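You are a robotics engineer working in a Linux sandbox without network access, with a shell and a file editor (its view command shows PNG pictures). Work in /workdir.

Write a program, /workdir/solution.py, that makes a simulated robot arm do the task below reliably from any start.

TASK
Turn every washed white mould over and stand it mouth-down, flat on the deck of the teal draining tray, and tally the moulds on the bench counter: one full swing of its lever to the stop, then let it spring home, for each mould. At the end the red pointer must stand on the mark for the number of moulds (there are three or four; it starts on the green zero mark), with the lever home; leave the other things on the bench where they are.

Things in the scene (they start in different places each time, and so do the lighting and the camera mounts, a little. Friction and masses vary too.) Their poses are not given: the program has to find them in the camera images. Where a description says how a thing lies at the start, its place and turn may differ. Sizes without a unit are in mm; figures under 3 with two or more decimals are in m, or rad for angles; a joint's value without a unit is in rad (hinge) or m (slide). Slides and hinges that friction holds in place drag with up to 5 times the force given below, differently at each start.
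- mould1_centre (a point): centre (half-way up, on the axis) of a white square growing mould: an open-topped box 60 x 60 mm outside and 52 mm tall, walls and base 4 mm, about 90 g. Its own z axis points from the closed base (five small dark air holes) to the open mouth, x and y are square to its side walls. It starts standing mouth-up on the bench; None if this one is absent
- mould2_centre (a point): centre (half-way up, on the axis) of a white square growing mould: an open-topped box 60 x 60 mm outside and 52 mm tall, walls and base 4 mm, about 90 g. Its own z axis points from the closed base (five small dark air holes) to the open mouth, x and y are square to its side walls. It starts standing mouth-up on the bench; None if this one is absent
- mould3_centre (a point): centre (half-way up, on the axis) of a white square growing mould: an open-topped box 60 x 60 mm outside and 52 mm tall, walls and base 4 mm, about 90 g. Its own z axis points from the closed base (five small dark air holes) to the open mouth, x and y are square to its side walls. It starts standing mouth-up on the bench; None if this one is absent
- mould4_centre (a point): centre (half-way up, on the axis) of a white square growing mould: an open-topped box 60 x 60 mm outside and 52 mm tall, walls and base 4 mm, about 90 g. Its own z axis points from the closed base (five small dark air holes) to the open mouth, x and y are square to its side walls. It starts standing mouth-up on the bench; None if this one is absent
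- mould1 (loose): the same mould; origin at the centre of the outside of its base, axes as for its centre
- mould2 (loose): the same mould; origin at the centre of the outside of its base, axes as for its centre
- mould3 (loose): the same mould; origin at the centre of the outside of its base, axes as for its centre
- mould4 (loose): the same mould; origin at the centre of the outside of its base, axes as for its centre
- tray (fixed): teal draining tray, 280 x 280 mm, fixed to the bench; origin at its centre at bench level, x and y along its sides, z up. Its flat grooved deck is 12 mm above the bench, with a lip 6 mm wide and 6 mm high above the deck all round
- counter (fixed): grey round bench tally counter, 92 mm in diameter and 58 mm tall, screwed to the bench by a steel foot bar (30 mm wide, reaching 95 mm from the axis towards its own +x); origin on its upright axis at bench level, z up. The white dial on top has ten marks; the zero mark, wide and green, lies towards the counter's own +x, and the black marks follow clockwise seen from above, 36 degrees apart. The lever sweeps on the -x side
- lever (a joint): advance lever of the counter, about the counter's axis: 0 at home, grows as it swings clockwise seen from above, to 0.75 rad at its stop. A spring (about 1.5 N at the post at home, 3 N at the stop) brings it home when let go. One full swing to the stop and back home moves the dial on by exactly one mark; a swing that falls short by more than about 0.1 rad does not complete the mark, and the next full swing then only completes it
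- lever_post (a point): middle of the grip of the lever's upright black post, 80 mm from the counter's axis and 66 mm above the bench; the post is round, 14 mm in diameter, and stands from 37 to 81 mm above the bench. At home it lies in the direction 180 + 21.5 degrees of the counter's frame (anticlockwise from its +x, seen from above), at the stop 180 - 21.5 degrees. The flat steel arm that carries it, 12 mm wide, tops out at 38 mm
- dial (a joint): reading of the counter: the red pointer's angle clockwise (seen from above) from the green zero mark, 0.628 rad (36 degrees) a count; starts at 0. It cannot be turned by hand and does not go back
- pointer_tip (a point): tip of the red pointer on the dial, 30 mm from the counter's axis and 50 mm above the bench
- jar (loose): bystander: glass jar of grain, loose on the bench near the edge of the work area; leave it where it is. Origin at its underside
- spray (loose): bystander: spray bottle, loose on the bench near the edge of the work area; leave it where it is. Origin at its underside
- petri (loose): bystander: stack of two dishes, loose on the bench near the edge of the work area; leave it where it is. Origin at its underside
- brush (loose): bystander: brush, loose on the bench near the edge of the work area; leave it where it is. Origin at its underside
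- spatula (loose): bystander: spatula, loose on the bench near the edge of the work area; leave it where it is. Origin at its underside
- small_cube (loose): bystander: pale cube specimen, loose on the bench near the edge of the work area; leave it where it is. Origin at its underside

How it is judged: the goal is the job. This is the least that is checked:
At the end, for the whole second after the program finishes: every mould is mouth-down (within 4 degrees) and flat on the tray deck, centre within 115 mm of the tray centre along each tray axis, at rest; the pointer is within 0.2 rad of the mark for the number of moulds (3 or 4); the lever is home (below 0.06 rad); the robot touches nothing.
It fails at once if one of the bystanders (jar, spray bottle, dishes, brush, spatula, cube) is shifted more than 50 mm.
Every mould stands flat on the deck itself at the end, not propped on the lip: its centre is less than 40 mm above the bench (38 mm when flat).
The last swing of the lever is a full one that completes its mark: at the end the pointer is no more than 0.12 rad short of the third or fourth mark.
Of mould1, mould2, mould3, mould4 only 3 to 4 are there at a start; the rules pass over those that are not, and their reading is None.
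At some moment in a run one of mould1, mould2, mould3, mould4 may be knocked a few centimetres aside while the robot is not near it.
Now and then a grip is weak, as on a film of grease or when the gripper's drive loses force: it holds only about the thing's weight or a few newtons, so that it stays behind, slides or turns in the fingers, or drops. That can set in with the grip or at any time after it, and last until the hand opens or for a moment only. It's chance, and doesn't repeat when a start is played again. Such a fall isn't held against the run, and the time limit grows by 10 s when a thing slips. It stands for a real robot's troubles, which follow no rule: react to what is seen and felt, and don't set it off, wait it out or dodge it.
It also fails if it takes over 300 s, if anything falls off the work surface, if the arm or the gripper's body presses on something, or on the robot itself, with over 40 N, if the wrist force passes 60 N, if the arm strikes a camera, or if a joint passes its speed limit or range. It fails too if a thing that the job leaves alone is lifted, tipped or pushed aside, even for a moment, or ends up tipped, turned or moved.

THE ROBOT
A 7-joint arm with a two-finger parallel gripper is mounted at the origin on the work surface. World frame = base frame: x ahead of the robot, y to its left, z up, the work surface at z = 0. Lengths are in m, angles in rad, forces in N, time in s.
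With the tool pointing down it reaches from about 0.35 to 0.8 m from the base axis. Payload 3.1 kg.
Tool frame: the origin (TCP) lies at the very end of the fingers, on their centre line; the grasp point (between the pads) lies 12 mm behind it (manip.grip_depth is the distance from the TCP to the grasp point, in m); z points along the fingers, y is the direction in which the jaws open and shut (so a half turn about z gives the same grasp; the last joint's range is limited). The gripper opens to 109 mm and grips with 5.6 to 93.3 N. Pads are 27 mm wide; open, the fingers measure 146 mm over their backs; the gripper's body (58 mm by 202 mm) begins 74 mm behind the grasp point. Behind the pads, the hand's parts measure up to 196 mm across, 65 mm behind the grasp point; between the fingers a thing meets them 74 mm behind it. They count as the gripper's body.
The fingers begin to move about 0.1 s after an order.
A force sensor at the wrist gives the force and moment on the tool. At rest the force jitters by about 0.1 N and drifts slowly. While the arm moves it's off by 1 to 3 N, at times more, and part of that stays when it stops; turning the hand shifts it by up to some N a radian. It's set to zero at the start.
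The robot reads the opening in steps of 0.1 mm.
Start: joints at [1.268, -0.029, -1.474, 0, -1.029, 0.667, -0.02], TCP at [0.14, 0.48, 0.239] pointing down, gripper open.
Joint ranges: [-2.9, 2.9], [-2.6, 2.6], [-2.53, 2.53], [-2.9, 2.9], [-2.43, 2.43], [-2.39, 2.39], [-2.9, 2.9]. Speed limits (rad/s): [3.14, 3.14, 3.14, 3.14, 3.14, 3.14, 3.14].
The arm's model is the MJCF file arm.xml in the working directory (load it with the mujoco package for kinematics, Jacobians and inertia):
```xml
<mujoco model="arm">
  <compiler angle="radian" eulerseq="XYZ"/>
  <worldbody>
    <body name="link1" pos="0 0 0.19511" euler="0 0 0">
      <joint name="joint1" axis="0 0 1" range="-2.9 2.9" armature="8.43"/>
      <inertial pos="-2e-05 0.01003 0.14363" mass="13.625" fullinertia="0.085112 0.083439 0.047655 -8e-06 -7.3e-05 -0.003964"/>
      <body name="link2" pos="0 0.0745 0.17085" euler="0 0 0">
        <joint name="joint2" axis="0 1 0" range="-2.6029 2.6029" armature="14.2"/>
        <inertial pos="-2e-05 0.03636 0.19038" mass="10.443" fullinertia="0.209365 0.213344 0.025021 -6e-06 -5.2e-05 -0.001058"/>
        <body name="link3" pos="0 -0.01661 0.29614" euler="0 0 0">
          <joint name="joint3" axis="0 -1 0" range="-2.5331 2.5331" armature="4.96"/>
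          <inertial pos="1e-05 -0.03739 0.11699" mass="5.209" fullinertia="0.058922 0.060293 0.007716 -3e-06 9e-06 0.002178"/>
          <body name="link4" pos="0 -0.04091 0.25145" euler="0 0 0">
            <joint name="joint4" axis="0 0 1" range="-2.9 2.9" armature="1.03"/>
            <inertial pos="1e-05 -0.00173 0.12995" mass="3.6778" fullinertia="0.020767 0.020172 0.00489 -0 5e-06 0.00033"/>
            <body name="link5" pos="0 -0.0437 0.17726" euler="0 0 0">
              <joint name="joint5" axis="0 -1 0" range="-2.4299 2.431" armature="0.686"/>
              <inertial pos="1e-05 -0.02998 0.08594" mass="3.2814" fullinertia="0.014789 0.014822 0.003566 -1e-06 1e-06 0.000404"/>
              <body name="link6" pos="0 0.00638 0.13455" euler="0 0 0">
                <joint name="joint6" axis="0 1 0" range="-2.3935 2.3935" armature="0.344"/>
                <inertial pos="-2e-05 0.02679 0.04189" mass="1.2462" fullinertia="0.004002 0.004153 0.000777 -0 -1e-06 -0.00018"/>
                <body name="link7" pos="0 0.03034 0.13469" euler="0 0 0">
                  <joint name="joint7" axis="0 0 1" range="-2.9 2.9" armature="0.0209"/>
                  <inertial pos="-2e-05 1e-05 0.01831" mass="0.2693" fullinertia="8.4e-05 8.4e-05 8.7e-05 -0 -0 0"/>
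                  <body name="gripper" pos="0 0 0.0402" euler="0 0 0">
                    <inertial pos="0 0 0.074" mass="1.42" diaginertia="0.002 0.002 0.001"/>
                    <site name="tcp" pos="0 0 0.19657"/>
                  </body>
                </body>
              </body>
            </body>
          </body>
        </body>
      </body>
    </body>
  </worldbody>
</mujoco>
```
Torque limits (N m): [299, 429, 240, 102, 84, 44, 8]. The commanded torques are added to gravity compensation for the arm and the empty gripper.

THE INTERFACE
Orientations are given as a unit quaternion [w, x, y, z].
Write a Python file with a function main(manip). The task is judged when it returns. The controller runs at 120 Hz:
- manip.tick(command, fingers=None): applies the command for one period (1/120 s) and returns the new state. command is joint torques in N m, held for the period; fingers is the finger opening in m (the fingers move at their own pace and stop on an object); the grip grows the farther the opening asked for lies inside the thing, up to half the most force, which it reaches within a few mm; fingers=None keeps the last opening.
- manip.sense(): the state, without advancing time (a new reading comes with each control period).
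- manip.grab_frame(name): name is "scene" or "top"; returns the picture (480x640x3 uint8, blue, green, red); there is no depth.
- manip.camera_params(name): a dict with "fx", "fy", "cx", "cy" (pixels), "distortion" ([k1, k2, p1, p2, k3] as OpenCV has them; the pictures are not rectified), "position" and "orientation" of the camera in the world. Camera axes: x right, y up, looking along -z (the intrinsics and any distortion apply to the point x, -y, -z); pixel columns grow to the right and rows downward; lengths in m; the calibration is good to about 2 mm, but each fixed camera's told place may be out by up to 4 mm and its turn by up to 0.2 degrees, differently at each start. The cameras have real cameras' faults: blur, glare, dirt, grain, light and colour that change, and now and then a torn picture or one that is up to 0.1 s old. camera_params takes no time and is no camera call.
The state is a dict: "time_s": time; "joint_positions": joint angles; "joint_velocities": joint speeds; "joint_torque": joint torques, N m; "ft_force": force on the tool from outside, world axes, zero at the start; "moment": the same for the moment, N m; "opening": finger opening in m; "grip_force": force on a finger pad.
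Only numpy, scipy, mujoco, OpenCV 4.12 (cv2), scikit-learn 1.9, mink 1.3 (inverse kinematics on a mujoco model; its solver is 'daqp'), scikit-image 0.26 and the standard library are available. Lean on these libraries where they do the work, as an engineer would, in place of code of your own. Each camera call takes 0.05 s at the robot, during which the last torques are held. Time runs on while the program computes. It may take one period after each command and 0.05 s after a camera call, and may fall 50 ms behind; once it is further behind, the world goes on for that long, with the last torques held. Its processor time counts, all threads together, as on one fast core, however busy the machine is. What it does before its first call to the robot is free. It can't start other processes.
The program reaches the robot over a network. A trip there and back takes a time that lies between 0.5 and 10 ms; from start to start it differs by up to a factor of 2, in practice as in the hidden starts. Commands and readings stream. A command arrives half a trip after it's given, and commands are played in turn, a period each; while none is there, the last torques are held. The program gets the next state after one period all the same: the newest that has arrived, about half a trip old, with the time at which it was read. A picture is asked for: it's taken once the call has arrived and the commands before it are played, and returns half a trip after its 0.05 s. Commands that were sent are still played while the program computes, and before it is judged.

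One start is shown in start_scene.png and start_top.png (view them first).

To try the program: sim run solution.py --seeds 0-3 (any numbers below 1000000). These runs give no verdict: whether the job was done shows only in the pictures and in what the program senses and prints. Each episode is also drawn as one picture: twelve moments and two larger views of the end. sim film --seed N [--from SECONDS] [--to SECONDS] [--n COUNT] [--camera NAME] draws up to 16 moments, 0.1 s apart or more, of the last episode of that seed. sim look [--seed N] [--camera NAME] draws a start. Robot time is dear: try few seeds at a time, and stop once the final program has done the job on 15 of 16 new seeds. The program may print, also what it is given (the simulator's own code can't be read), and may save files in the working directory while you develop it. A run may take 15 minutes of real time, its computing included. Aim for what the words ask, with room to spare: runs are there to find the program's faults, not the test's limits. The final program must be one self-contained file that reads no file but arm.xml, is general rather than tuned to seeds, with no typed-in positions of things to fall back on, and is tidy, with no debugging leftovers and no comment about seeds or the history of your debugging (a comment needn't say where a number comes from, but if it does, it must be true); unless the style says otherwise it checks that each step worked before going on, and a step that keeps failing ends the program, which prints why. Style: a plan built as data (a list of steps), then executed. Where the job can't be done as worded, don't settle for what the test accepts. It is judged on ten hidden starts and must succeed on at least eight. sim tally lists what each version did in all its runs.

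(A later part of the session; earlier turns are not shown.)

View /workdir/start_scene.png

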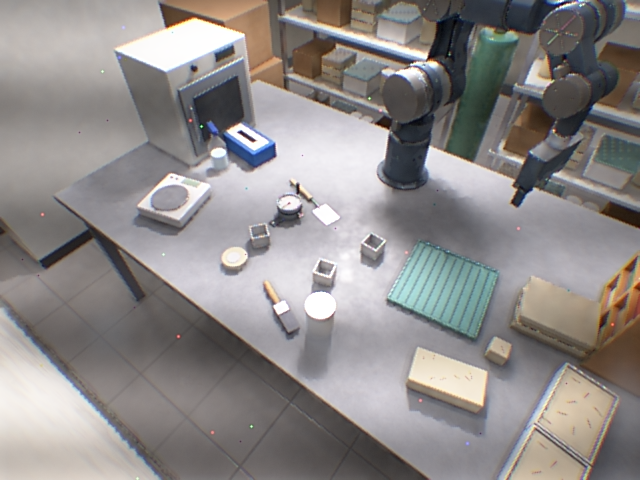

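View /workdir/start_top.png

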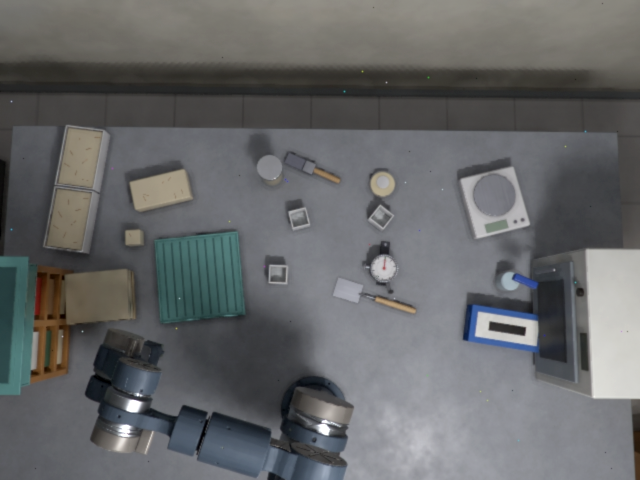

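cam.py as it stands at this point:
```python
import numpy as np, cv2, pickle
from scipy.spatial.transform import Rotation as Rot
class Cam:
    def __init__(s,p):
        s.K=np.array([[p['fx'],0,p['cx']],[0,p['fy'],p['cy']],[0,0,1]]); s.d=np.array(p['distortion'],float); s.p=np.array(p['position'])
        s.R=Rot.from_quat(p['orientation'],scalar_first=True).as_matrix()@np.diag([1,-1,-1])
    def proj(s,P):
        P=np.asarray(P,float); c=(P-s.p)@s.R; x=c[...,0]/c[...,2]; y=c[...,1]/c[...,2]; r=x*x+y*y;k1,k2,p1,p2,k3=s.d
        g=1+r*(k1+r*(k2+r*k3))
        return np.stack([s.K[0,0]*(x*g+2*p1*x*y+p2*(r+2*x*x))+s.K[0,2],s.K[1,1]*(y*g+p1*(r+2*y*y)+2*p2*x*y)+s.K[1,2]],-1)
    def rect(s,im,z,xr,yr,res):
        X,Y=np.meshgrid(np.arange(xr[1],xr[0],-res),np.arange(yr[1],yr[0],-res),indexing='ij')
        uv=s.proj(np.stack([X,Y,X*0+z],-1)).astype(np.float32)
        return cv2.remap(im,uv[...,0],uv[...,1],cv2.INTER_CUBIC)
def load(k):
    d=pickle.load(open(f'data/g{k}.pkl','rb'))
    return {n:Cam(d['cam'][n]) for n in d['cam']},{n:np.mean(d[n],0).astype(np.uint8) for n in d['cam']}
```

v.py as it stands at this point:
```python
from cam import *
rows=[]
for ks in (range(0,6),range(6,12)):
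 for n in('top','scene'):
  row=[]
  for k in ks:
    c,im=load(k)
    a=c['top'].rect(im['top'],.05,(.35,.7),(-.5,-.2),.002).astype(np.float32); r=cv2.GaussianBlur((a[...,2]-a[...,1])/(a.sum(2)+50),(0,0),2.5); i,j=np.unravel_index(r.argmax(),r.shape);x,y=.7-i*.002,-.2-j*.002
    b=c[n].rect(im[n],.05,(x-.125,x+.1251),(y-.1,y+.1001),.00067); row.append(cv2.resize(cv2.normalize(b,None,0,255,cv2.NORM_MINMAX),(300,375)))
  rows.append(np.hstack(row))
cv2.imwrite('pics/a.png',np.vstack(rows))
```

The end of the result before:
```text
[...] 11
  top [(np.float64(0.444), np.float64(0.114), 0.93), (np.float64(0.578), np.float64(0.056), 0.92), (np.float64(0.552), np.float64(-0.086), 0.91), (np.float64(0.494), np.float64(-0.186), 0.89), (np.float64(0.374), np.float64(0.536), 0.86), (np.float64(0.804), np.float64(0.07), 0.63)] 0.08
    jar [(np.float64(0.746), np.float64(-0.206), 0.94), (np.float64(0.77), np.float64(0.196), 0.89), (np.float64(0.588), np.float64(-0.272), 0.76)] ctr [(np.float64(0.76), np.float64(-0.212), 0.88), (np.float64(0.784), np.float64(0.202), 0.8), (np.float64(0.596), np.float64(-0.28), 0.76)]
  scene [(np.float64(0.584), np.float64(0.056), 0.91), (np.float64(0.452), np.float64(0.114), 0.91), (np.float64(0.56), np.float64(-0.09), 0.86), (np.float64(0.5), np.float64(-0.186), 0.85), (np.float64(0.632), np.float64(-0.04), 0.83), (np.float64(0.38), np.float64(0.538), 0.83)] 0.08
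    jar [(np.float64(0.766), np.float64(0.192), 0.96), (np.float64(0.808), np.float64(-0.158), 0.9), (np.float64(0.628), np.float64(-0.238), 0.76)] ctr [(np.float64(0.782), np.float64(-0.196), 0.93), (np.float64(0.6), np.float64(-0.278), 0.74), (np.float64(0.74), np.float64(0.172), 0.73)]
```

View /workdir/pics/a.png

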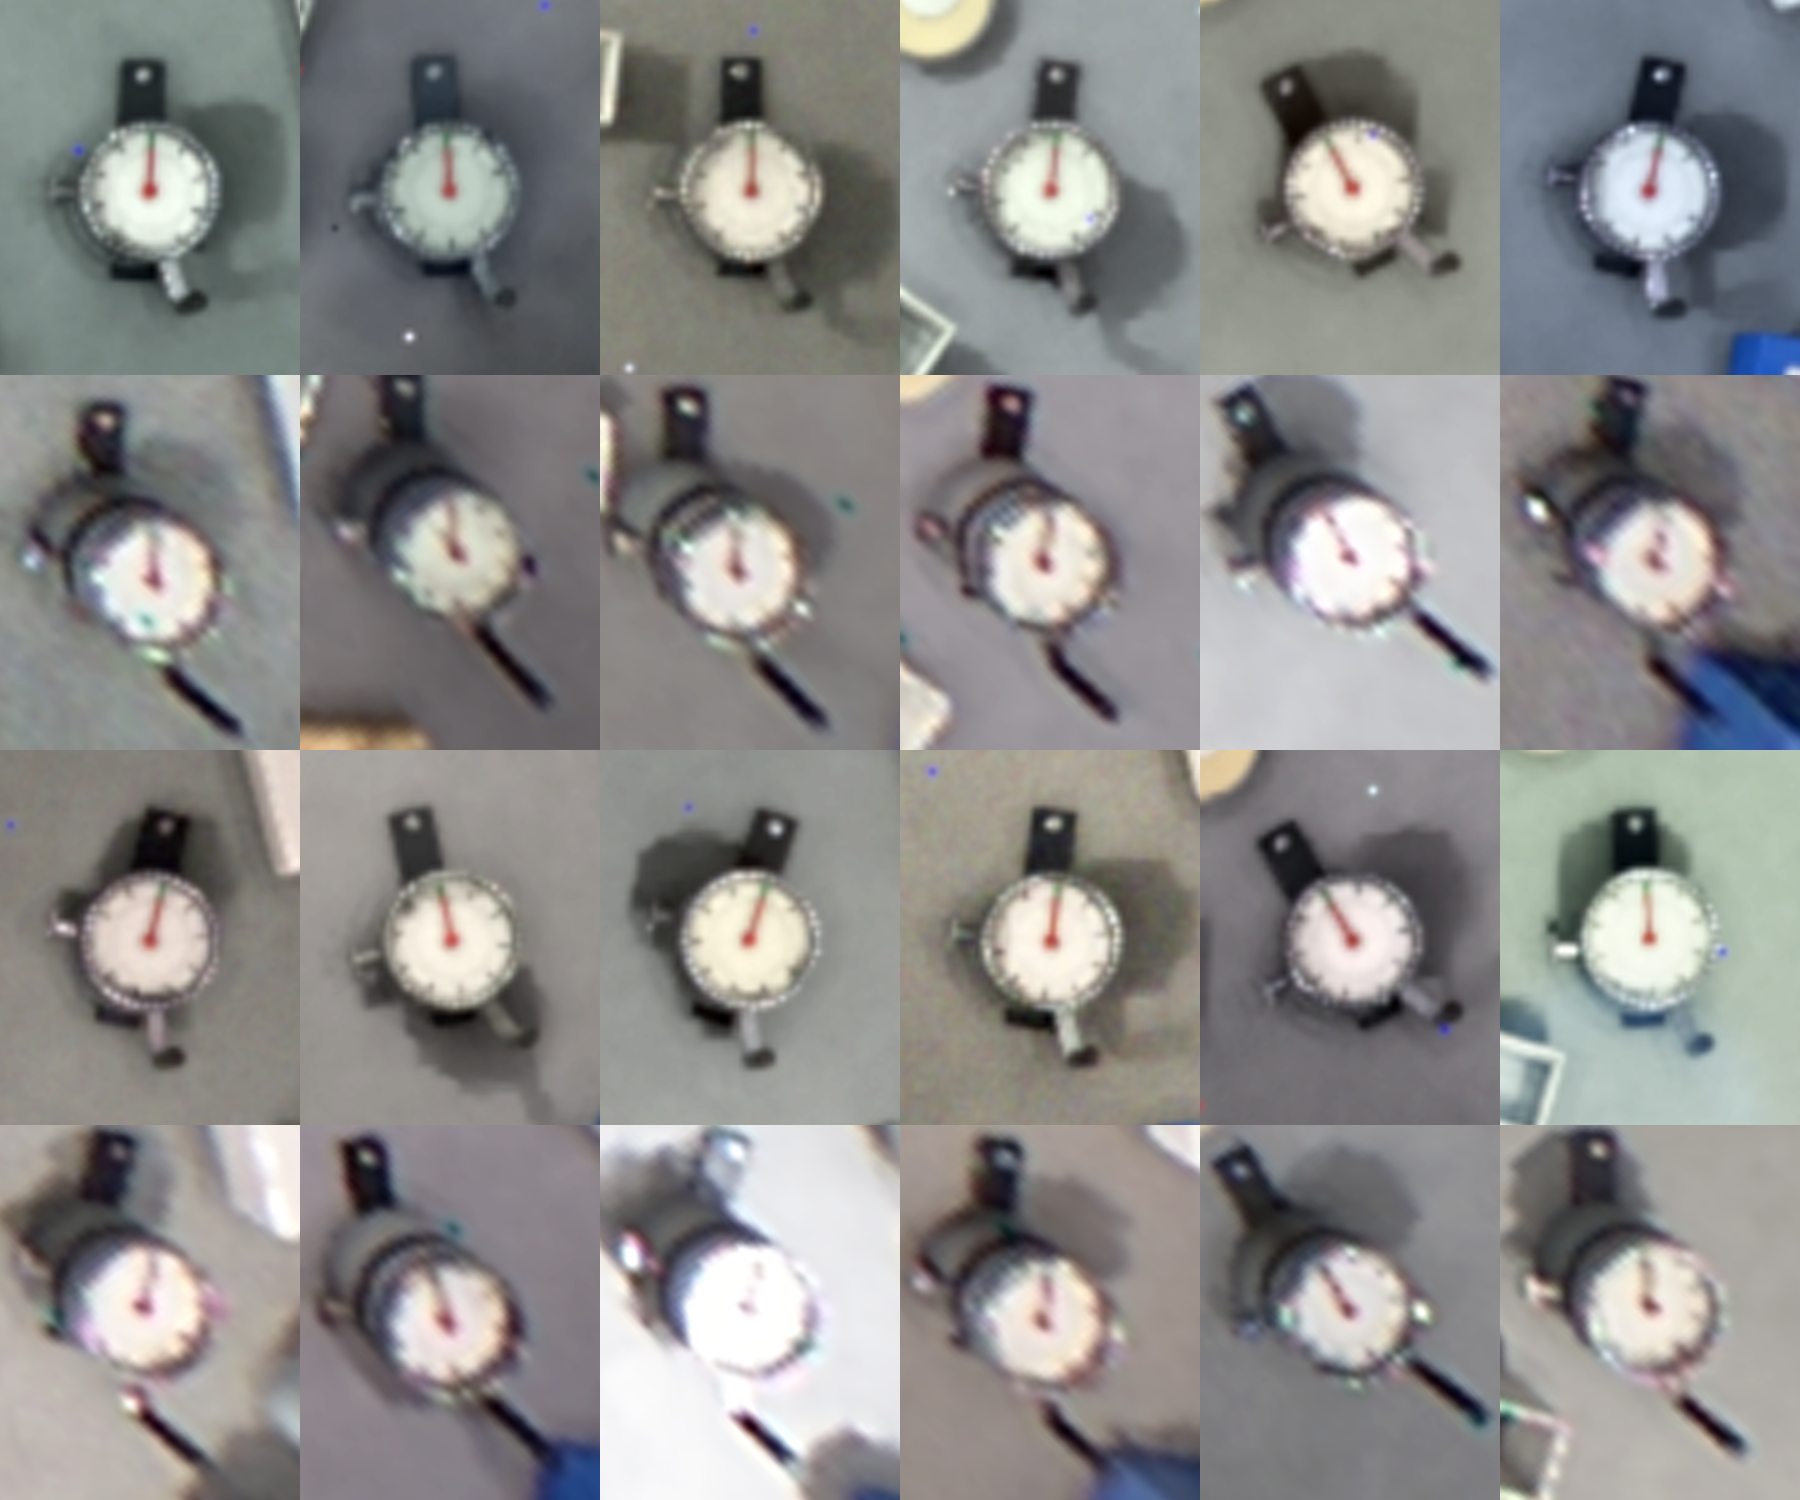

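```bash
cd /workdir; cat > v.py <<'E'
from cam import *
rows=[]
for k,cen in((1,(.5,-.08)),(6,(.62,-.15)),(10,(.5,0))):
  d=pickle.load(open(f'data/g{k}.pkl','rb'));c,_=load(k)
  for n in('top','scene'):
    u,v=c[n].proj([*cen,.04]).astype(int)
    rows.append(np.hstack([cv2.resize(cv2.normalize(f[v-35:v+35,u-50:u+50],None,0,255,cv2.NORM_MINMAX),None,fx=4,fy=4,interpolation=cv2.INTER_NEAREST) for f in d[n]]))
cv2.imwrite('pics/a.png',np.vstack(rows))
E
python v.py
```

View /workdir/pics/a.png

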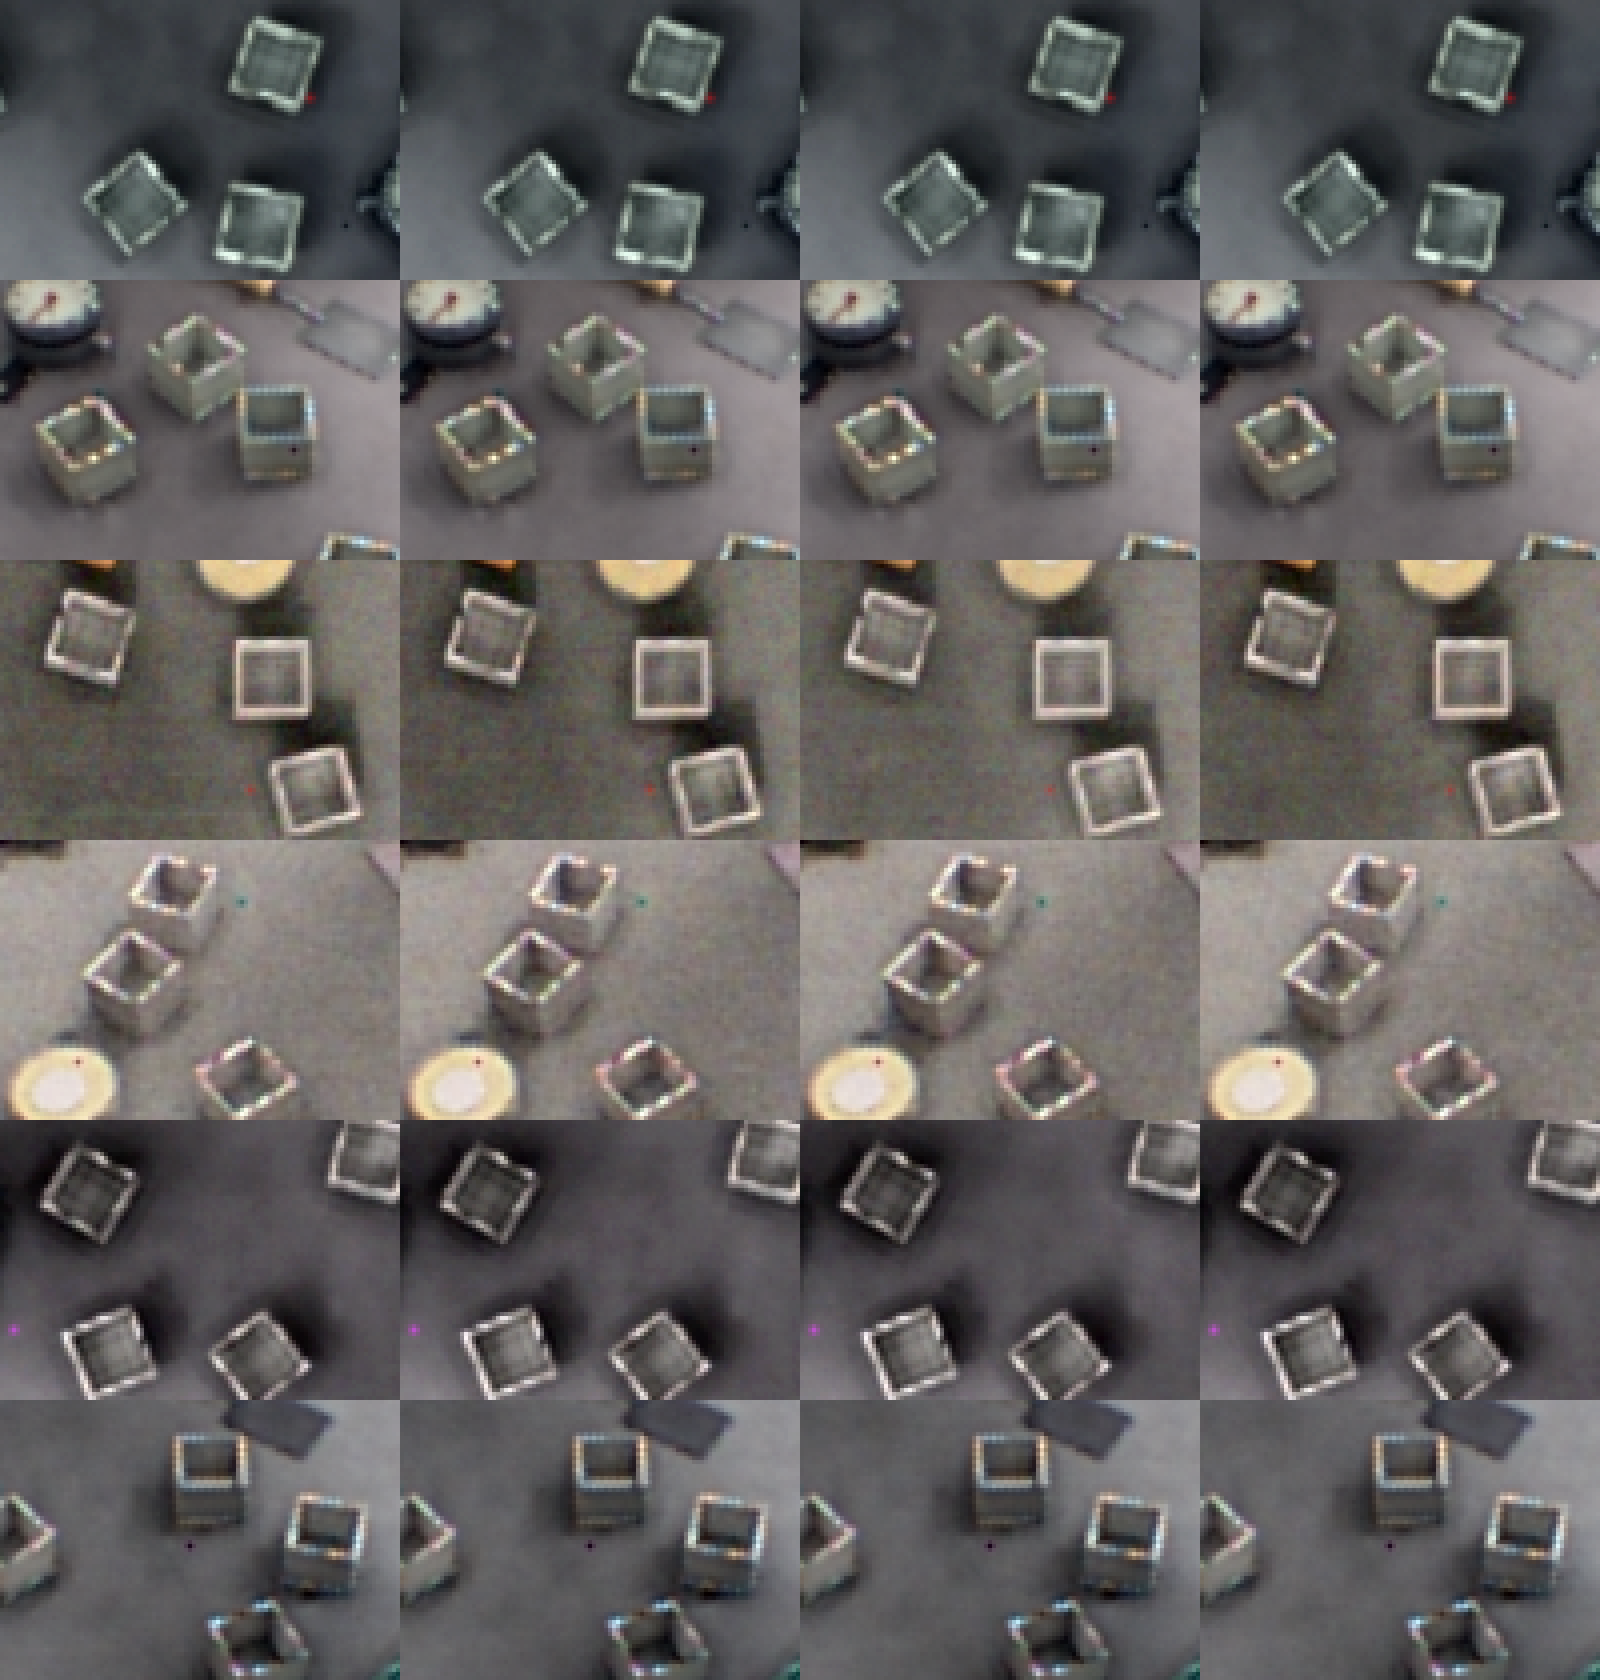

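```bash
cd /workdir; mkdir -p src; cat > src/a_head.py <<'E'
"""Turn the moulds over onto the draining tray and tally them on the bench counter.

The hand cannot get under a mould, so each one is turned in two quarter turns: it is gripped
with the hand leaning one way and set down with the hand leaning the other way.

The job is a list of goals (see build_plan). A goal that the cameras do not show as met is
expanded into a list of steps, the steps are executed, and the cameras look again.
"""
from dataclasses import dataclass, field, replace
from itertools import product

import cv2
import mink
import mujoco
import numpy as np
from scipy import ndimage, optimize
from scipy.interpolate import CubicSpline
from scipy.spatial.transform import Rotation

# Things (m, rad).
MOULD_WIDTH, MOULD_HEIGHT, MOULD_WALL = 0.060, 0.052, 0.004
MOULD_HALF = np.array([MOULD_WIDTH, MOULD_WIDTH, MOULD_HEIGHT]) / 2
TRAY_HALF, DECK_Z, LIP_WIDTH, LIP_Z = 0.140, 0.012, 0.006, 0.018
COUNTER_RADIUS, COUNTER_Z, DIAL_Z, MARK = 0.046, 0.058, 0.050, np.radians(36)
LEVER_RADIUS, LEVER_HOME, LEVER_SWING = 0.080, np.radians(201.5), 0.75
POST_RADIUS, POST_Z = 0.007, 0.081
JAR_RADIUS, JAR_Z = 0.042, 0.122
CLUTTER_Z, HANDLE_Z, TOOL_HEAD = 0.050, 0.025, (0.115, 0.050)

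# Robot.
DT = 1 / 120
GRIP_DEPTH = 0.0115
FINGER_THICKNESS, PAD_WIDTH = 0.0185, 0.027
UP = np.array([0.0, 0.0, 1.0])


class StepFailed(Exception):
    """A step did not have its effect; the goal may be tried again after a fresh look."""


class GiveUp(Exception):
    """The job cannot be carried on."""


def heading(angle):
    """Horizontal unit vector(s) at the given angle from the x axis."""
    return np.stack([np.cos(angle), np.sin(angle), np.zeros_like(angle)], axis=-1)


def azimuth(vector):
    return np.arctan2(vector[1], vector[0])


def wrap(angle, period=2 * np.pi):
    return (angle + period / 2) % period - period / 2


def yawed(angle):
    c, s = np.cos(angle), np.sin(angle)
    return np.array([[c, -s, 0.0], [s, c, 0.0], [0.0, 0.0, 1.0]])


def level(xy, z):
    return np.array([xy[0], xy[1], z])


# ---------------------------------------------------------------------------- the scene

@dataclass
class Mould:
    """A mould at rest. One that lies on its side has its mouth towards `yaw`."""
    xy: np.ndarray
    yaw: float
    stance: str  # "up", "side" or "down"
    floor: float  # height of what it stands on

    @property
    def half(self):
        """Half sizes along `yaw`, across it and upwards."""
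        return MOULD_HALF[::-1] if self.stance == "side" else MOULD_HALF

    @property
    def centre(self):
        return level(self.xy, self.floor + self.half[2])


@dataclass
class Tray:
    xy: np.ndarray
    yaw: float

    def spot(self, local):
        return self.xy + yawed(self.yaw)[:2, :2] @ local

    def offset(self, xy):
        """Distance of a point from the centre, along the tray axis on which it is largest."""
        return np.abs((xy - self.xy) @ yawed(self.yaw)[:2, :2]).max(axis=-1)


@dataclass
class Counter:
    xy: np.ndarray
    yaw: float

    def post(self, swing):
        """Where the lever's post stands at the given swing, and the way it moves there."""
        angle = self.yaw + LEVER_HOME - swing
        return self.xy + LEVER_RADIUS * heading(angle)[:2], angle - np.pi / 2


@dataclass
class Scene:
    tray: Tray
    counter: Counter
    clutter: np.ndarray  # points on everything that has to be left alone
    moulds: list
    reading: float = 0.0  # of the counter, in marks
    spare_spots: list = field(default_factory=list)  # bench places where a mould has stood

    def drained(self, mould):
        return mould.stance == "down" and self.tray.offset(mould.xy) < 0.092


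def prism_points(outline, top, spacing=0.005):
    """Points on the walls of an upright prism with the given outline."""
    ring = np.vstack([np.linspace(a, b, int(np.linalg.norm(b - a) / spacing) + 1, endpoint=False)
                      for a, b in zip(outline, np.roll(outline, -1, axis=0))])
    return np.vstack([np.c_[ring, np.full(len(ring), z)] for z in np.arange(top, 0.005, -0.015)])


def rectangle(xy, yaw, half):
    corners = np.array([[1, 1], [-1, 1], [-1, -1], [1, -1]]) * np.asarray(half)[:2]
    return xy + corners @ yawed(yaw)[:2, :2].T


def circle(xy, radius):
    return xy + radius * heading(np.linspace(0, 2 * np.pi, 24, endpoint=False))[:, :2]


def mould_points(mould):
    return prism_points(rectangle(mould.xy, mould.yaw, mould.half), mould.floor + 2 * mould.half[2])


E
cat > src/c_arm.py <<'E'
# ---------------------------------------------------------------------------- the arm

def hand_frame(towards, tilt):
    """Tool axes for fingers that point `tilt` from straight down, towards an azimuth."""
    z = heading(towards) * np.sin(tilt) - UP * np.cos(tilt)
    y = heading(towards + np.pi / 2)
    return np.column_stack([np.cross(y, z), y, z])


class Kinematics:
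    """Joint angles and joint paths for poses of the grasp point."""
    LOWER = np.array([-1.9, -0.7, -2.35, -1.6, -1.7, -0.8, -2.75])
    UPPER = np.array([1.9, 1.4, -0.45, 1.6, 0.3, 1.8, 2.75])

    def __init__(self):
        spec = mujoco.MjSpec.from_file("arm.xml")
        spec.body("gripper").add_site(name="grasp", pos=spec.site("tcp").pos - GRIP_DEPTH * UP)
        self.model = spec.compile()
        self.config = mink.Configuration(self.model)
        self.pose_task = mink.FrameTask("grasp", "site", 1.0, 0.4, lm_damping=0.05)
        self.point_task = mink.FrameTask("grasp", "site", 1.0, 0.0)
        self.posture = mink.PostureTask(self.model, [0, 0.01, 0.01, 0.02, 0.02, 0.01, 0])

    def pose(self, q):
        self.config.update(q)
        site = self.config.data.site("grasp")
        return site.xpos.copy(), site.xmat.reshape(3, 3).copy()

    def _iterate(self, q, point, frame, tasks, count):
        self.config.update(q)
        tasks[0].set_target(mink.SE3.from_rotation_and_translation(mink.SO3.from_matrix(frame), point))
        for _ in range(count):
            step = mink.solve_ik(self.config, tasks, 1.0, "daqp", damping=1e-5, limits=[])
            self.config.integrate_inplace(step, 1.0)
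        return self.config.q

    def nearest(self, q, point, frame):
        return self._iterate(q, point, frame, [self.pose_task], 4)

    def solve(self, point, frame):
        """An elbow-up solution well away from limits and singularities, or None.

        The last joint is left in -pi..pi and not checked: a half turn of it gives the same grasp.
        """
        wrist = point - 0.36 * frame[:, 2]
        sideways = np.cross(heading(azimuth(point)), frame[:, 2])[2]
        roll = 0.75 * np.copysign(np.hypot(*frame[:2, 2]) / np.sin(np.pi / 4), sideways)
        q = np.array([azimuth(wrist), 0.5, -1.6, roll, -0.85, 0.6, 0.0])
        twist = self.pose(q)[1].T @ frame
        q[6] = np.arctan2(twist[1, 0] - twist[0, 1], twist[0, 0] + twist[1, 1])
        self.posture.set_target(q)
        q = self.nearest(self._iterate(q, point, frame, [self.pose_task, self.posture], 8), point, frame)
        q[6] = wrap(q[6])
        reached = np.abs(self.pose_task.compute_error(self.config)).max() < 5e-4
        agility = np.linalg.svd(self.config.get_frame_jacobian("grasp", "site"), compute_uv=False)[-1]
        in_range = np.all((q > self.LOWER)[:6] & (q < self.UPPER)[:6])
        return q if reached and in_range and agility > 0.07 else None

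    def track(self, q, poses):
        """Joint waypoints from q through closely spaced poses."""
        waypoints = [q]
        for point, frame in poses:
            waypoints.append(self.nearest(waypoints[-1], point, frame))
        return np.array(waypoints)

    def vertical(self, q, z):
        point, frame = self.pose(q)
        return self.track(q, [(level(point, h), frame) for h in np.linspace(point[2], z, 6)[1:]])

    def crossing(self, start, end):
        """Joint waypoints that blend two postures while the grasp point goes straight."""
        points = np.linspace(self.pose(start)[0], self.pose(end)[0], 13)
        return np.array([self._iterate(q, point, np.eye(3), [self.point_task], 3)
                         for q, point in zip(np.linspace(start, end, 13), points)])


class Arm:
    """Joint servo that follows timed paths and keeps the newest sensor readings."""
    BANDWIDTH = 22.0
    JOINT_SPEED = np.array([1.3, 1.2, 1.3, 1.6, 1.6, 1.6, 2.2])

    def __init__(self, manip, model):
        self.manip, self.model, self.data = manip, model, mujoco.MjData(model)
        self.state = manip.sense()
        self.target = np.array(self.state["joint_positions"])
        self.integral = np.zeros(7)
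        self.fingers = None
        self.force = np.zeros(3)

    def _servo(self, q, speed=0.0, acceleration=0.0):
        self.target = q
        error = q - self.state["joint_positions"]
        w = self.BANDWIDTH
        self.integral = np.clip(self.integral + 3.0 * error * DT, -0.02, 0.02)
        self.data.qpos, self.data.qvel = q, speed
        self.data.qacc = (acceleration + w * w * (error + self.integral)
                          + 1.6 * w * (speed - self.state["joint_velocities"]))
        mujoco.mj_inverse(self.model, self.data)
        self.state = self.manip.tick(self.data.qfrc_inverse.copy(), self.fingers)
        self.force += 0.4 * (self.state["ft_force"] - self.force)

    def hold(self, seconds):
        for _ in range(round(seconds / DT)):
            self._servo(self.target)

    def follow(self, waypoints, seconds, ramp=0.5, stop=None):
        """Run along evenly spaced waypoints, speeding up and slowing down for a share `ramp` of the
        time each. Returns the share of the path covered, below 1 if `stop` came true on the way."""
        path = CubicSpline(np.linspace(0, 1, len(waypoints)), waypoints)
        slope = np.abs(path(np.linspace(0, 1, 30), 1)).max(axis=0)
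        seconds = max(seconds, (slope / self.JOINT_SPEED).max() / (1 - ramp), 0.2)
        t = np.linspace(0, 1, round(seconds / DT) + 1)
        rate = np.sin(np.pi / 2 * np.clip(np.minimum(t, 1 - t) / ramp, 0, 1)) ** 2
        share = np.cumsum(rate) / rate.sum()
        q = path(share)
        speed = np.gradient(q, DT, axis=0)
        for k, command in enumerate(zip(q, speed, np.gradient(speed, DT, axis=0))):
            self._servo(*command)
            if stop and stop():
                return min(share[k], 0.999)
        return 1.0

    def give_way(self):
        """Stop pressing: make the place where the arm is its target."""
        self.target = np.array(self.state["joint_positions"])

    def resume(self):
        """Take the servo up again smoothly after a spell of looking or computing."""
        self.state = self.manip.tick(np.zeros(7))
        self.give_way()
        self.integral[:] = 0


E
cat > t1.py <<'E'
import numpy as np, pickle, time
exec(open('src/a_head.py').read()); exec(open('src/c_arm.py').read())
def main(manip):
    kin=Kinematics(); kin.model.opt.gravity[:]=0
    arm=Arm(manip,kin.model); log=[]
    s0=arm._servo
    def servo(q,*a):
        s0(q,*a); s=arm.state; log.append(np.r_[s['time_s'],q,s['joint_positions'],s['ft_force'],s['opening'],s['grip_force'],s['joint_velocities']])
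    arm._servo=servo
    home=arm.target.copy(); arm.hold(.3)
    q=kin.solve(np.array([.55,0,.25]),hand_frame(np.pi/2,np.pi/4)); print(q)
    q[6]=wrap(q[6],np.pi)
    arm.follow(kin.crossing(arm.target,q),1.5); arm.hold(.5)
    arm.follow(kin.vertical(arm.target,.19),.7); arm.fingers=.045
    arm.follow(kin.vertical(arm.target,.15),1.6,.1); arm.hold(.5)
    arm.follow(kin.vertical(arm.target,.25),.8); arm.fingers=.085
    q=kin.solve(np.array([.45,.3,.25]),hand_frame(-1.,np.pi/4)); print(q)
    q[6]=wrap(q[6],np.pi)
    arm.follow(kin.crossing(arm.target,q),1.5); arm.hold(.5)
    arm.follow(kin.crossing(arm.target,home),1.5); arm.hold(.5)
    a=arm.state; manip.tick(np.zeros(7)); t=time.process_time()
    while time.process_time()-t<2: pass
    arm.resume(); arm.hold(.1);print(arm.state['time_s']-a['time_s'],arm.state['joint_positions']-a['joint_positions'])
    np.save('data/log.npy',log)
E
sim run t1.py --seeds 0; cat > pl.py <<'E'
import numpy as np
exec(open('src/a_head.py').read()); exec(open('src/c_arm.py').read())
k=Kinematics();L=np.load('data/log.npy');np.set_printoptions(precision=1,suppress=True,linewidth=200)
for r in L[::15]: print(round(r[0],2),(k.pose(r[1:8])[0]-k.pose(r[8:15])[0])*1e3,(r[1:8]-r[8:15])*1e3,r[15:18],round(r[18],4))
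E
python pl.py
```

```text
seed 0: ran (15.67 s, 1.39 s of it while the program computed)
  peaks (forces smoothed over 0.04 s; joint_speed as a share of its limit): {'wrist_N': 2.43, 'joint_speed': 0.49}
  printed:
    [-0.56241986  0.34844337 -1.32693988  0.67810195 -0.90561941  0.97110083
     -2.06084239]
    [ 1.11614304  0.34649399 -1.347309   -0.6805318  -0.90322669  0.94850612
      2.05914479]
    1.5083000000000002 [ 7.89415271e-07 -1.03130747e-06  2.29229222e-06  4.06617815e-06
     -3.09141593e-06  9.21940939e-07 -6.06927702e-06]
seed 0 drawn, picture: /workdir/pics/film_13_0.png
1 run
0.01 [0. 0. 0.] [-0. -0.  0. -0.  0. -0.  0.] [-0.  -0.1  0.1] 0.1094
0.13 [-0.1 -0.1 -0.1] [-0.   0.1 -0.2  0.  -0.1  0.   0. ] [ 0.  -0.   0.4] 0.1094
0.26 [-0. -0. -0.] [-0. -0. -0.  0. -0.  0.  0.] [-0.2  0.  -0. ] 0.1094
0.38 [ 0.  -0.1 -0.1] [-0.2  0.1 -0.1  0.1 -0.1  0.1  0.1] [-0.3 -0.3  0.2] 0.1094
0.51 [-0.5 -0.6 -0. ] [-0.4  0.2  0.2  1.2 -0.6  1.3  2. ] [-0.8  0.3 -0.1] 0.1094
0.63 [-1.3 -0.9  0. ] [ 0.4  0.6  0.9  1.7 -1.8  2.   8.1] [-0.7  1.1 -0.2] 0.1094
0.76 [-1.2 -0.2  0.2] [ 1.5  0.4  1.   0.7 -1.2  0.9  9.3] [-2.3 -0.6  0.7] 0.1094
0.88 [-1.2  0.3  0.1] [ 2.7  0.2  0.4 -0.1 -0.6 -0.   6.4] [-1.6 -0.1 -0.5] 0.1094
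1.01 [-1.3  0.8  0.1] [ 4.  -0.2  0.2 -0.8 -0.  -0.7  3.8] [ 0.1  1.2 -0.5] 0.1094
1.13 [-1.5  1.2  0. ] [ 5.3 -0.4 -0.1 -1.3  0.2 -1.3  2. ] [ 0.1  1.8 -0.4] 0.1094
1.26 [-1.7  1.6  0. ] [ 6.8 -0.7 -0.3 -1.6  0.4 -1.7  0.6] [-1.3  1.  -0.1] 0.1094
1.38 [-1.9  1.9  0. ] [ 8.1 -1.1 -0.4 -1.8  0.3 -1.9 -0.5] [0.9 3.3 0.3] 0.1094
1.51 [-2.   2.2  0. ] [ 9.3 -1.4 -0.6 -2.   0.1 -2.  -1.5] [ 1.3  1.3 -0.9] 0.1094
1.63 [-2.1  2.4  0. ] [10.1 -1.7 -0.7 -2.2  0.  -1.9 -2.3] [0.9 0.6 1.8] 0.1094
1.76 [-1.   3.2 -0.1] [10.6 -1.8 -1.  -2.4  3.5 -0.7 -2.2] [-0.3  1.2 -1.7] 0.1094
1.88 [-1.   3.  -0.2] [10.6 -1.9 -1.2 -2.7  3.  -0.3 -2.1] [ 1.5 -0.7 -0.8] 0.1094
2.01 [-1.3  2.7 -0.1] [10.1 -2.1 -1.1 -3.1  1.3 -0.5 -2.1] [ 1.9 -1.7  0.1] 0.1094
2.13 [-1.5  2.4 -0.1] [ 9.2 -2.1 -1.1 -3.4  0.1 -0.5 -2.3] [-0.2 -0.6  1. ] 0.1094
2.26 [-1.5  2.2 -0.1] [ 8.  -2.1 -0.9 -3.6 -0.6 -0.3 -2.6] [ 1.6 -0.2  1.4] 0.1094
2.38 [-1.4  1.9 -0.1] [ 6.7 -2.  -0.8 -3.5 -0.9 -0.2 -3. ] [-0.5 -2.4 -1.3] 0.1094
2.51 [-1.3  1.6 -0.1] [ 5.3 -1.8 -0.6 -3.3 -1.  -0.1 -3.5] [-1.  -2.7 -1.5] 0.1094
2.63 [-1.   1.3 -0.1] [ 4.1 -1.5 -0.5 -2.9 -1.  -0.2 -4.1] [ 0.4 -1.9 -0.5] 0.1094
2.76 [-0.6  0.9 -0.3] [ 3.  -1.2 -0.4 -2.4 -1.  -1.2 -4.4] [ 1.5  0.3 -1.7] 0.1094
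2.88 [ 0.   0.5 -0.4] [ 2.  -0.8 -0.2 -1.8 -1.  -2.5 -4.4] [ 0.3 -2.2 -0.2] 0.1094
3.01 [ 0.5  0.1 -0.5] [ 1.3 -0.5 -0.2 -1.2 -0.9 -3.6 -4. ] [-1.2 -2.3 -0.3] 0.1094
3.13 [ 0.9 -0.2 -0.6] [ 0.7 -0.2 -0.1 -0.8 -0.8 -4.4 -3.4] [-0.2 -1.2 -0.6] 0.1094
3.26 [ 0.6 -0.2 -0.5] [ 0.3 -0.  -0.1 -0.5 -0.5 -3.  -2.8] [ 0.2 -0.8 -0.1] 0.1094
3.38 [ 0.4 -0.2 -0.3] [ 0.1  0.  -0.  -0.2 -0.3 -1.8 -2.1] [-0.4 -0.9 -0.4] 0.1094
3.51 [ 0.2 -0.1 -0.2] [ 0.1  0.  -0.1 -0.2 -0.3 -1.1 -2.1] [-0.4 -0.5 -0.4] 0.1094
3.63 [ 0.1 -0.  -0.1] [ 0.1 -0.  -0.  -0.2 -0.3 -0.7 -2.1] [-0.7 -0.6 -0.5] 0.1094
3.76 [-0.   0.  -0.1] [ 0.1 -0.  -0.  -0.2 -0.3 -0.5 -2.1] [-0.5 -0.6 -0.4] 0.1094
3.88 [-0.1  0.  -0.1] [ 0.1 -0.  -0.  -0.2 -0.3 -0.3 -2.1] [-0.5 -0.7 -0.4] 0.1094
4.01 [-0.2  0.1 -0.4] [ 0.1 -0.  -0.6 -0.4 -0.  -0.2 -2.6] [-0.7 -0.2  0.1] 0.1094
4.13 [-0.9 -0.2 -0.8] [  0.8  -0.7  -1.   -2.8   0.4   0.7 -10.6] [ 0.2 -2.8  1.1] 0.1094
4.26 [-0.5 -0.5  0.6] [  1.2  -2.1   0.9  -3.1   0.1   1.3 -17.7] [ 0.1 -1.8  0.6] 0.1094
4.38 [-0.4 -0.3  0.6] [  0.7  -1.7   0.6  -2.1  -0.2   1.  -13.2] [-1.8  0.2 -1.6] 0.1094
4.51 [-0.4 -0.1 -0.3] [ 0.5 -0.3 -0.2 -1.3  0.1  0.2 -7.4] [ 0.  -0.8 -1.6] 0.1094
4.63 [-0.5  0.1 -0.8] [ 0.3  0.6 -0.8 -0.9  0.2 -0.2 -3.1] [-0.2 -0.6 -0.2] 0.1094
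4.76 [-0.2 -0.  -0.1] [ 0.2 -0.1 -0.1 -0.5 -0.   0.2 -1. ] [-0.2 -1.2  0.1] 0.1086
4.88 [ 0.1 -0.1  0.4] [ 0.1 -0.6  0.4 -0.2 -0.   0.2 -0.6] [-0.2 -1.  -0.3] 0.0891
5.01 [-0.1  0.   0.1] [ 0.  -0.2 -0.  -0.2 -0.2  0.2 -0.3] [ 0.2 -1.1 -0.3] 0.0643
5.13 [ 0.  -0.   0.3] [ 0.  -0.3  0.2 -0.  -0.1  0.2 -0.1] [-0.9 -1.  -1. ] 0.0469
5.26 [-0.1  0.   0.2] [ 0.  -0.3  0.1 -0.  -0.2  0.2  0.1] [ 0.  -1.3  0. ] 0.0451
5.38 [ 0.  -0.   0.2] [-0.  -0.3  0.2  0.  -0.1  0.2  0.1] [-0.2 -0.3 -0.2] 0.045
5.51 [-0.   0.   0.2] [ 0.  -0.3  0.2  0.  -0.2  0.2  0.2] [-0.3 -1.3 -0.2] 0.045
5.63 [-0.  -0.   0.2] [-0.  -0.2  0.1  0.  -0.2  0.2  0.2] [-0.7 -0.4 -0.3] 0.045
5.76 [ 0.  -0.   0.2] [-0.  -0.3  0.2  0.  -0.1  0.2  0.2] [-0.  -1.  -0.2] 0.045
5.88 [-0.   0.   0.2] [-0.  -0.3  0.1  0.  -0.2  0.2  0.2] [ 0.1 -1.2  0.3] 0.045
6.01 [0.  0.  0.2] [-0.  -0.3  0.1  0.  -0.2  0.2  0.2] [-0.  -0.2 -0.1] 0.045
6.13 [ 0.  -0.   0.3] [-0.  -0.3  0.2  0.  -0.2  0.2  0.2] [-0.4 -0.9 -0.8] 0.045
6.26 [-0.   0.  -0.1] [-0.   0.1 -0.1 -0.   0.  -0.1  0.3] [-0.5 -0.9 -0.2] 0.045
6.38 [ 0.1 -0.   0.1] [ 0.  -0.1  0.1  0.   0.  -0.   0.4] [-0.  -0.7 -0.4] 0.045
6.51 [-0.  0. -0.] [-0.  -0.  -0.  -0.  -0.  -0.   0.4] [-0.4 -1.  -0. ] 0.045
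6.63 [ 0.1 -0.1  0.1] [ 0.  -0.1  0.1  0.   0.  -0.   0.4] [-0.3 -0.6 -0.3] 0.045
6.76 [ 0. -0.  0.] [ 0.  -0.   0.  -0.  -0.  -0.   0.4] [-0.1 -0.6 -0.1] 0.045
6.88 [-0.1  0.2  1.7] [-0.2 -1.2  1.7  0.6 -1.6  2.   3.1] [-0.4 -0.1 -1.4] 0.045
7.01 [-2.   1.6  0.8] [-1.3  1.5 -0.2  2.7 -3.3  3.7 16.8] [-0.  -1.3 -0.9] 0.045
7.13 [-1.   1.3 -0.1] [-1.   2.  -1.   3.1 -1.7  1.3 18.5] [-1.2 -0.2  0.6] 0.045
7.26 [-1.   0.9 -1. ] [-0.7  1.9 -1.9  1.7 -1.   0.3 12.5] [-0.2  0.4  0.8] 0.045
7.38 [-0.2  0.4  0.3] [-0.4  0.  -0.2  1.2 -0.7  0.4  6.6] [-0.3 -0.5  1.2] 0.045
7.51 [-0.1  0.2  0.8] [-0.3 -0.5  0.5  0.9 -0.6  0.7  2.3] [ 0.1 -0.4  0.2] 0.045
7.63 [0.1 0.1 0.5] [-0.1 -0.4  0.4  0.6 -0.2  0.4  0.1] [-0.1 -0.4 -0.9] 0.045
7.76 [-0.6  0.2 -0.7] [ 1.2  0.2 -0.2 -1.9 -0.   0.2 -4.5] [-0.1 -1.  -0.2] 0.0575
7.88 [-0.7 -1.  -1.1] [ -0.    0.3  -0.2  -3.3   0.4   0.1 -18. ] [-0.  -0.5  0.4] 0.0801
8.01 [-0.2 -1.1 -0.8] [ -1.2   0.6  -0.5  -1.1   0.9   0.2 -18.3] [-0.6 -1.9 -0.9] 0.0846
8.13 [ 0.4 -1.3 -0.6] [ -2.7   0.9  -0.8   0.9   1.9   0.5 -12.3] [-0.7 -2.  -0.4] 0.085
8.26 [ 1.1 -1.7 -0.4] [-4.2  1.1 -1.1  2.6  3.3  0.9 -7.2] [ 1.2 -2.1 -0.7] 0.085
8.38 [ 1.1 -1.7 -0.3] [-5.8  1.3 -1.3  4.1  3.   0.8 -3.5] [-0.5 -2.4  1.2] 0.085
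8.51 [ 1.  -1.8 -0.2] [-7.4  1.3 -1.2  5.4  1.8  0.5 -1.1] [-0.3  1.1 -0.2] 0.085
8.63 [ 0.8 -1.8 -0.2] [-8.9  1.1 -1.1  6.5  1.   0.3 -1.7] [ 1.4 -4.  -1.7] 0.085
8.76 [ 0.9 -1.9 -0.1] [-10.    0.7  -0.7   7.4   0.4  -0.4  -3. ] [ 3.9 -0.1  0.4] 0.085
8.88 [ 1.2 -1.8 -0.2] [-10.6   0.3  -0.3   7.9  -0.1  -1.9  -3.9] [ 0.3 -0.4 -0.7] 0.085
9.01 [ 1.6 -1.6 -0.8] [-10.7   0.   -0.6   7.9  -0.2  -4.   -4.4] [ 1.2 -0.1  1.7] 0.085
9.13 [ 1.1 -1.7 -1.7] [-10.2   0.7  -0.8   7.6  -0.7  -4.3  -4.5] [ 1.3 -0.6  1.9] 0.085
9.26 [ 0.8 -1.7 -0.6] [-9.2 -0.6  0.6  7.  -1.7 -3.  -4. ] [0.6 0.4 0.1] 0.085
9.38 [-0.2 -2.1 -0.7] [-7.9 -0.6  0.7  6.4 -3.4 -2.4 -3.2] [-0.5 -0.1  1.2] 0.085
9.51 [-0.2 -2.  -0.2] [-6.4 -1.1  1.2  5.3 -3.5 -1.8 -2. ] [-1.8  0.9 -0.5] 0.085
9.63 [-0.2 -1.5 -0.3] [-4.9 -0.9  0.9  4.4 -2.3 -1.1 -0.5] [ 1.1 -0.4  0.4] 0.085
9.76 [-0.1 -1.  -0.2] [-3.5 -0.8  0.8  3.3 -1.3 -0.6  1.2] [-0.   0.5 -0.2] 0.085
9.88 [-0.1 -0.7 -0.2] [-2.3 -0.5  0.5  2.4 -0.8 -0.4  2.9] [-1.4 -0.1 -0.5] 0.085
10.01 [-0.1 -0.4 -0.2] [-1.3 -0.2  0.3  1.5 -0.4 -0.2  4.4] [-1.5  1.  -1.6] 0.085
10.13 [-0.1 -0.1 -0.2] [-0.6 -0.1  0.1  0.9 -0.2 -0.2  4.9] [ 0.   0.5 -1.1] 0.085
10.26 [-0.1 -0.1 -0.2] [-0.2  0.1 -0.   0.5 -0.1 -0.1  4.5] [-0.7 -0.1 -0.6] 0.085
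10.38 [-0.1  0.  -0.1] [-0.1  0.   0.   0.4 -0.1 -0.1  4.1] [-0.4 -0.4 -0.4] 0.085
10.51 [-0.1 -0.  -0.1] [-0.2 -0.   0.1  0.4 -0.1 -0.   4.1] [-0.3 -0.2 -0.3] 0.085
10.63 [-0.1 -0.  -0.1] [-0.2 -0.   0.1  0.3 -0.1 -0.   4.1] [-0.3 -0.3 -0.2] 0.085
10.76 [-0.1 -0.  -0.1] [-0.2 -0.   0.   0.4 -0.1 -0.   4.1] [-0.4 -0.3 -0.3] 0.085
10.88 [-0.1 -0.  -0.1] [-0.2 -0.   0.1  0.4 -0.1 -0.   4.1] [-0.4 -0.2 -0.1] 0.085
11.01 [-0.8  0.7 -0.2] [-0.1 -1.2  0.1  2.9  0.3 -0.1 10.4] [ 0.7 -0.9 -0.8] 0.085
11.13 [-0.2 -0.1 -0.8] [-0.9  0.6 -0.1  1.7  0.8  0.4 16.5] [ 0.2 -1.   0.2] 0.085
11.26 [ 1.1 -0.6 -0.4] [-1.5  2.2  0.5 -1.7  1.4  0.9 12.9] [ 0.1 -1.8 -0.2] 0.085
11.38 [ 2.1 -1.4 -0.6] [-1.9  4.   0.5 -4.3  1.7  1.6  8.5] [ 0.3 -1.4 -0.5] 0.085
11.51 [ 2.9 -1.6 -0.2] [-1.8  4.4  1.1 -6.1  1.8  2.2  4.5] [ 0.4 -0.4 -3.1] 0.085
11.63 [ 3.1 -1.7 -0.1] [-1.5  4.1  1.4 -6.6  1.4  2.9  3.3] [-0.5 -1.4  3.1] 0.085
11.76 [ 3.  -1.5  0.2] [-1.2  2.9  1.8 -6.2  1.   3.   3.6] [-0.4 -1.4  1.3] 0.085
11.88 [ 2.4 -1.2  0.2] [-0.8  1.8  1.5 -5.   0.6  2.7  2.8] [-2.1 -1.4 -1.4] 0.085
12.01 [ 1.7 -0.8  0.2] [-0.5  0.9  1.1 -3.4  0.3  2.   0.7] [-1.6 -0.3 -1.2] 0.085
12.13 [ 0.8 -0.5  0.1] [-0.2  0.4  0.5 -1.8  0.2  1.1 -2.1] [-0.7  0.3 -0.6] 0.085
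12.26 [ 0.3 -0.2  0. ] [ 0.   0.   0.1 -0.8  0.1  0.5 -4.7] [-0.8  1.3  0. ] 0.085
12.38 [ 0.1 -0.1  0. ] [ 0.  -0.  -0.  -0.4  0.   0.3 -5.5] [-0.3  0.6  0.2] 0.085
12.51 [ 0.2 -0.2 -0. ] [-0.1  0.   0.  -0.4  0.   0.3 -5.5] [-0.1  0.7  0.1] 0.085
12.63 [ 0.2 -0.1  0. ] [-0.1  0.   0.  -0.4  0.1  0.3 -5.5] [-0.2  0.6  0.2] 0.085
12.76 [ 0.2 -0.2 -0. ] [-0.1  0.   0.  -0.4  0.1  0.3 -5.5] [-0.1  0.5  0.2] 0.085
14.29 [-0.  0. -0.] [ 0. -0. -0. -0.  0. -0. -0.] [-0.1  0.6  0.1] 0.085
```

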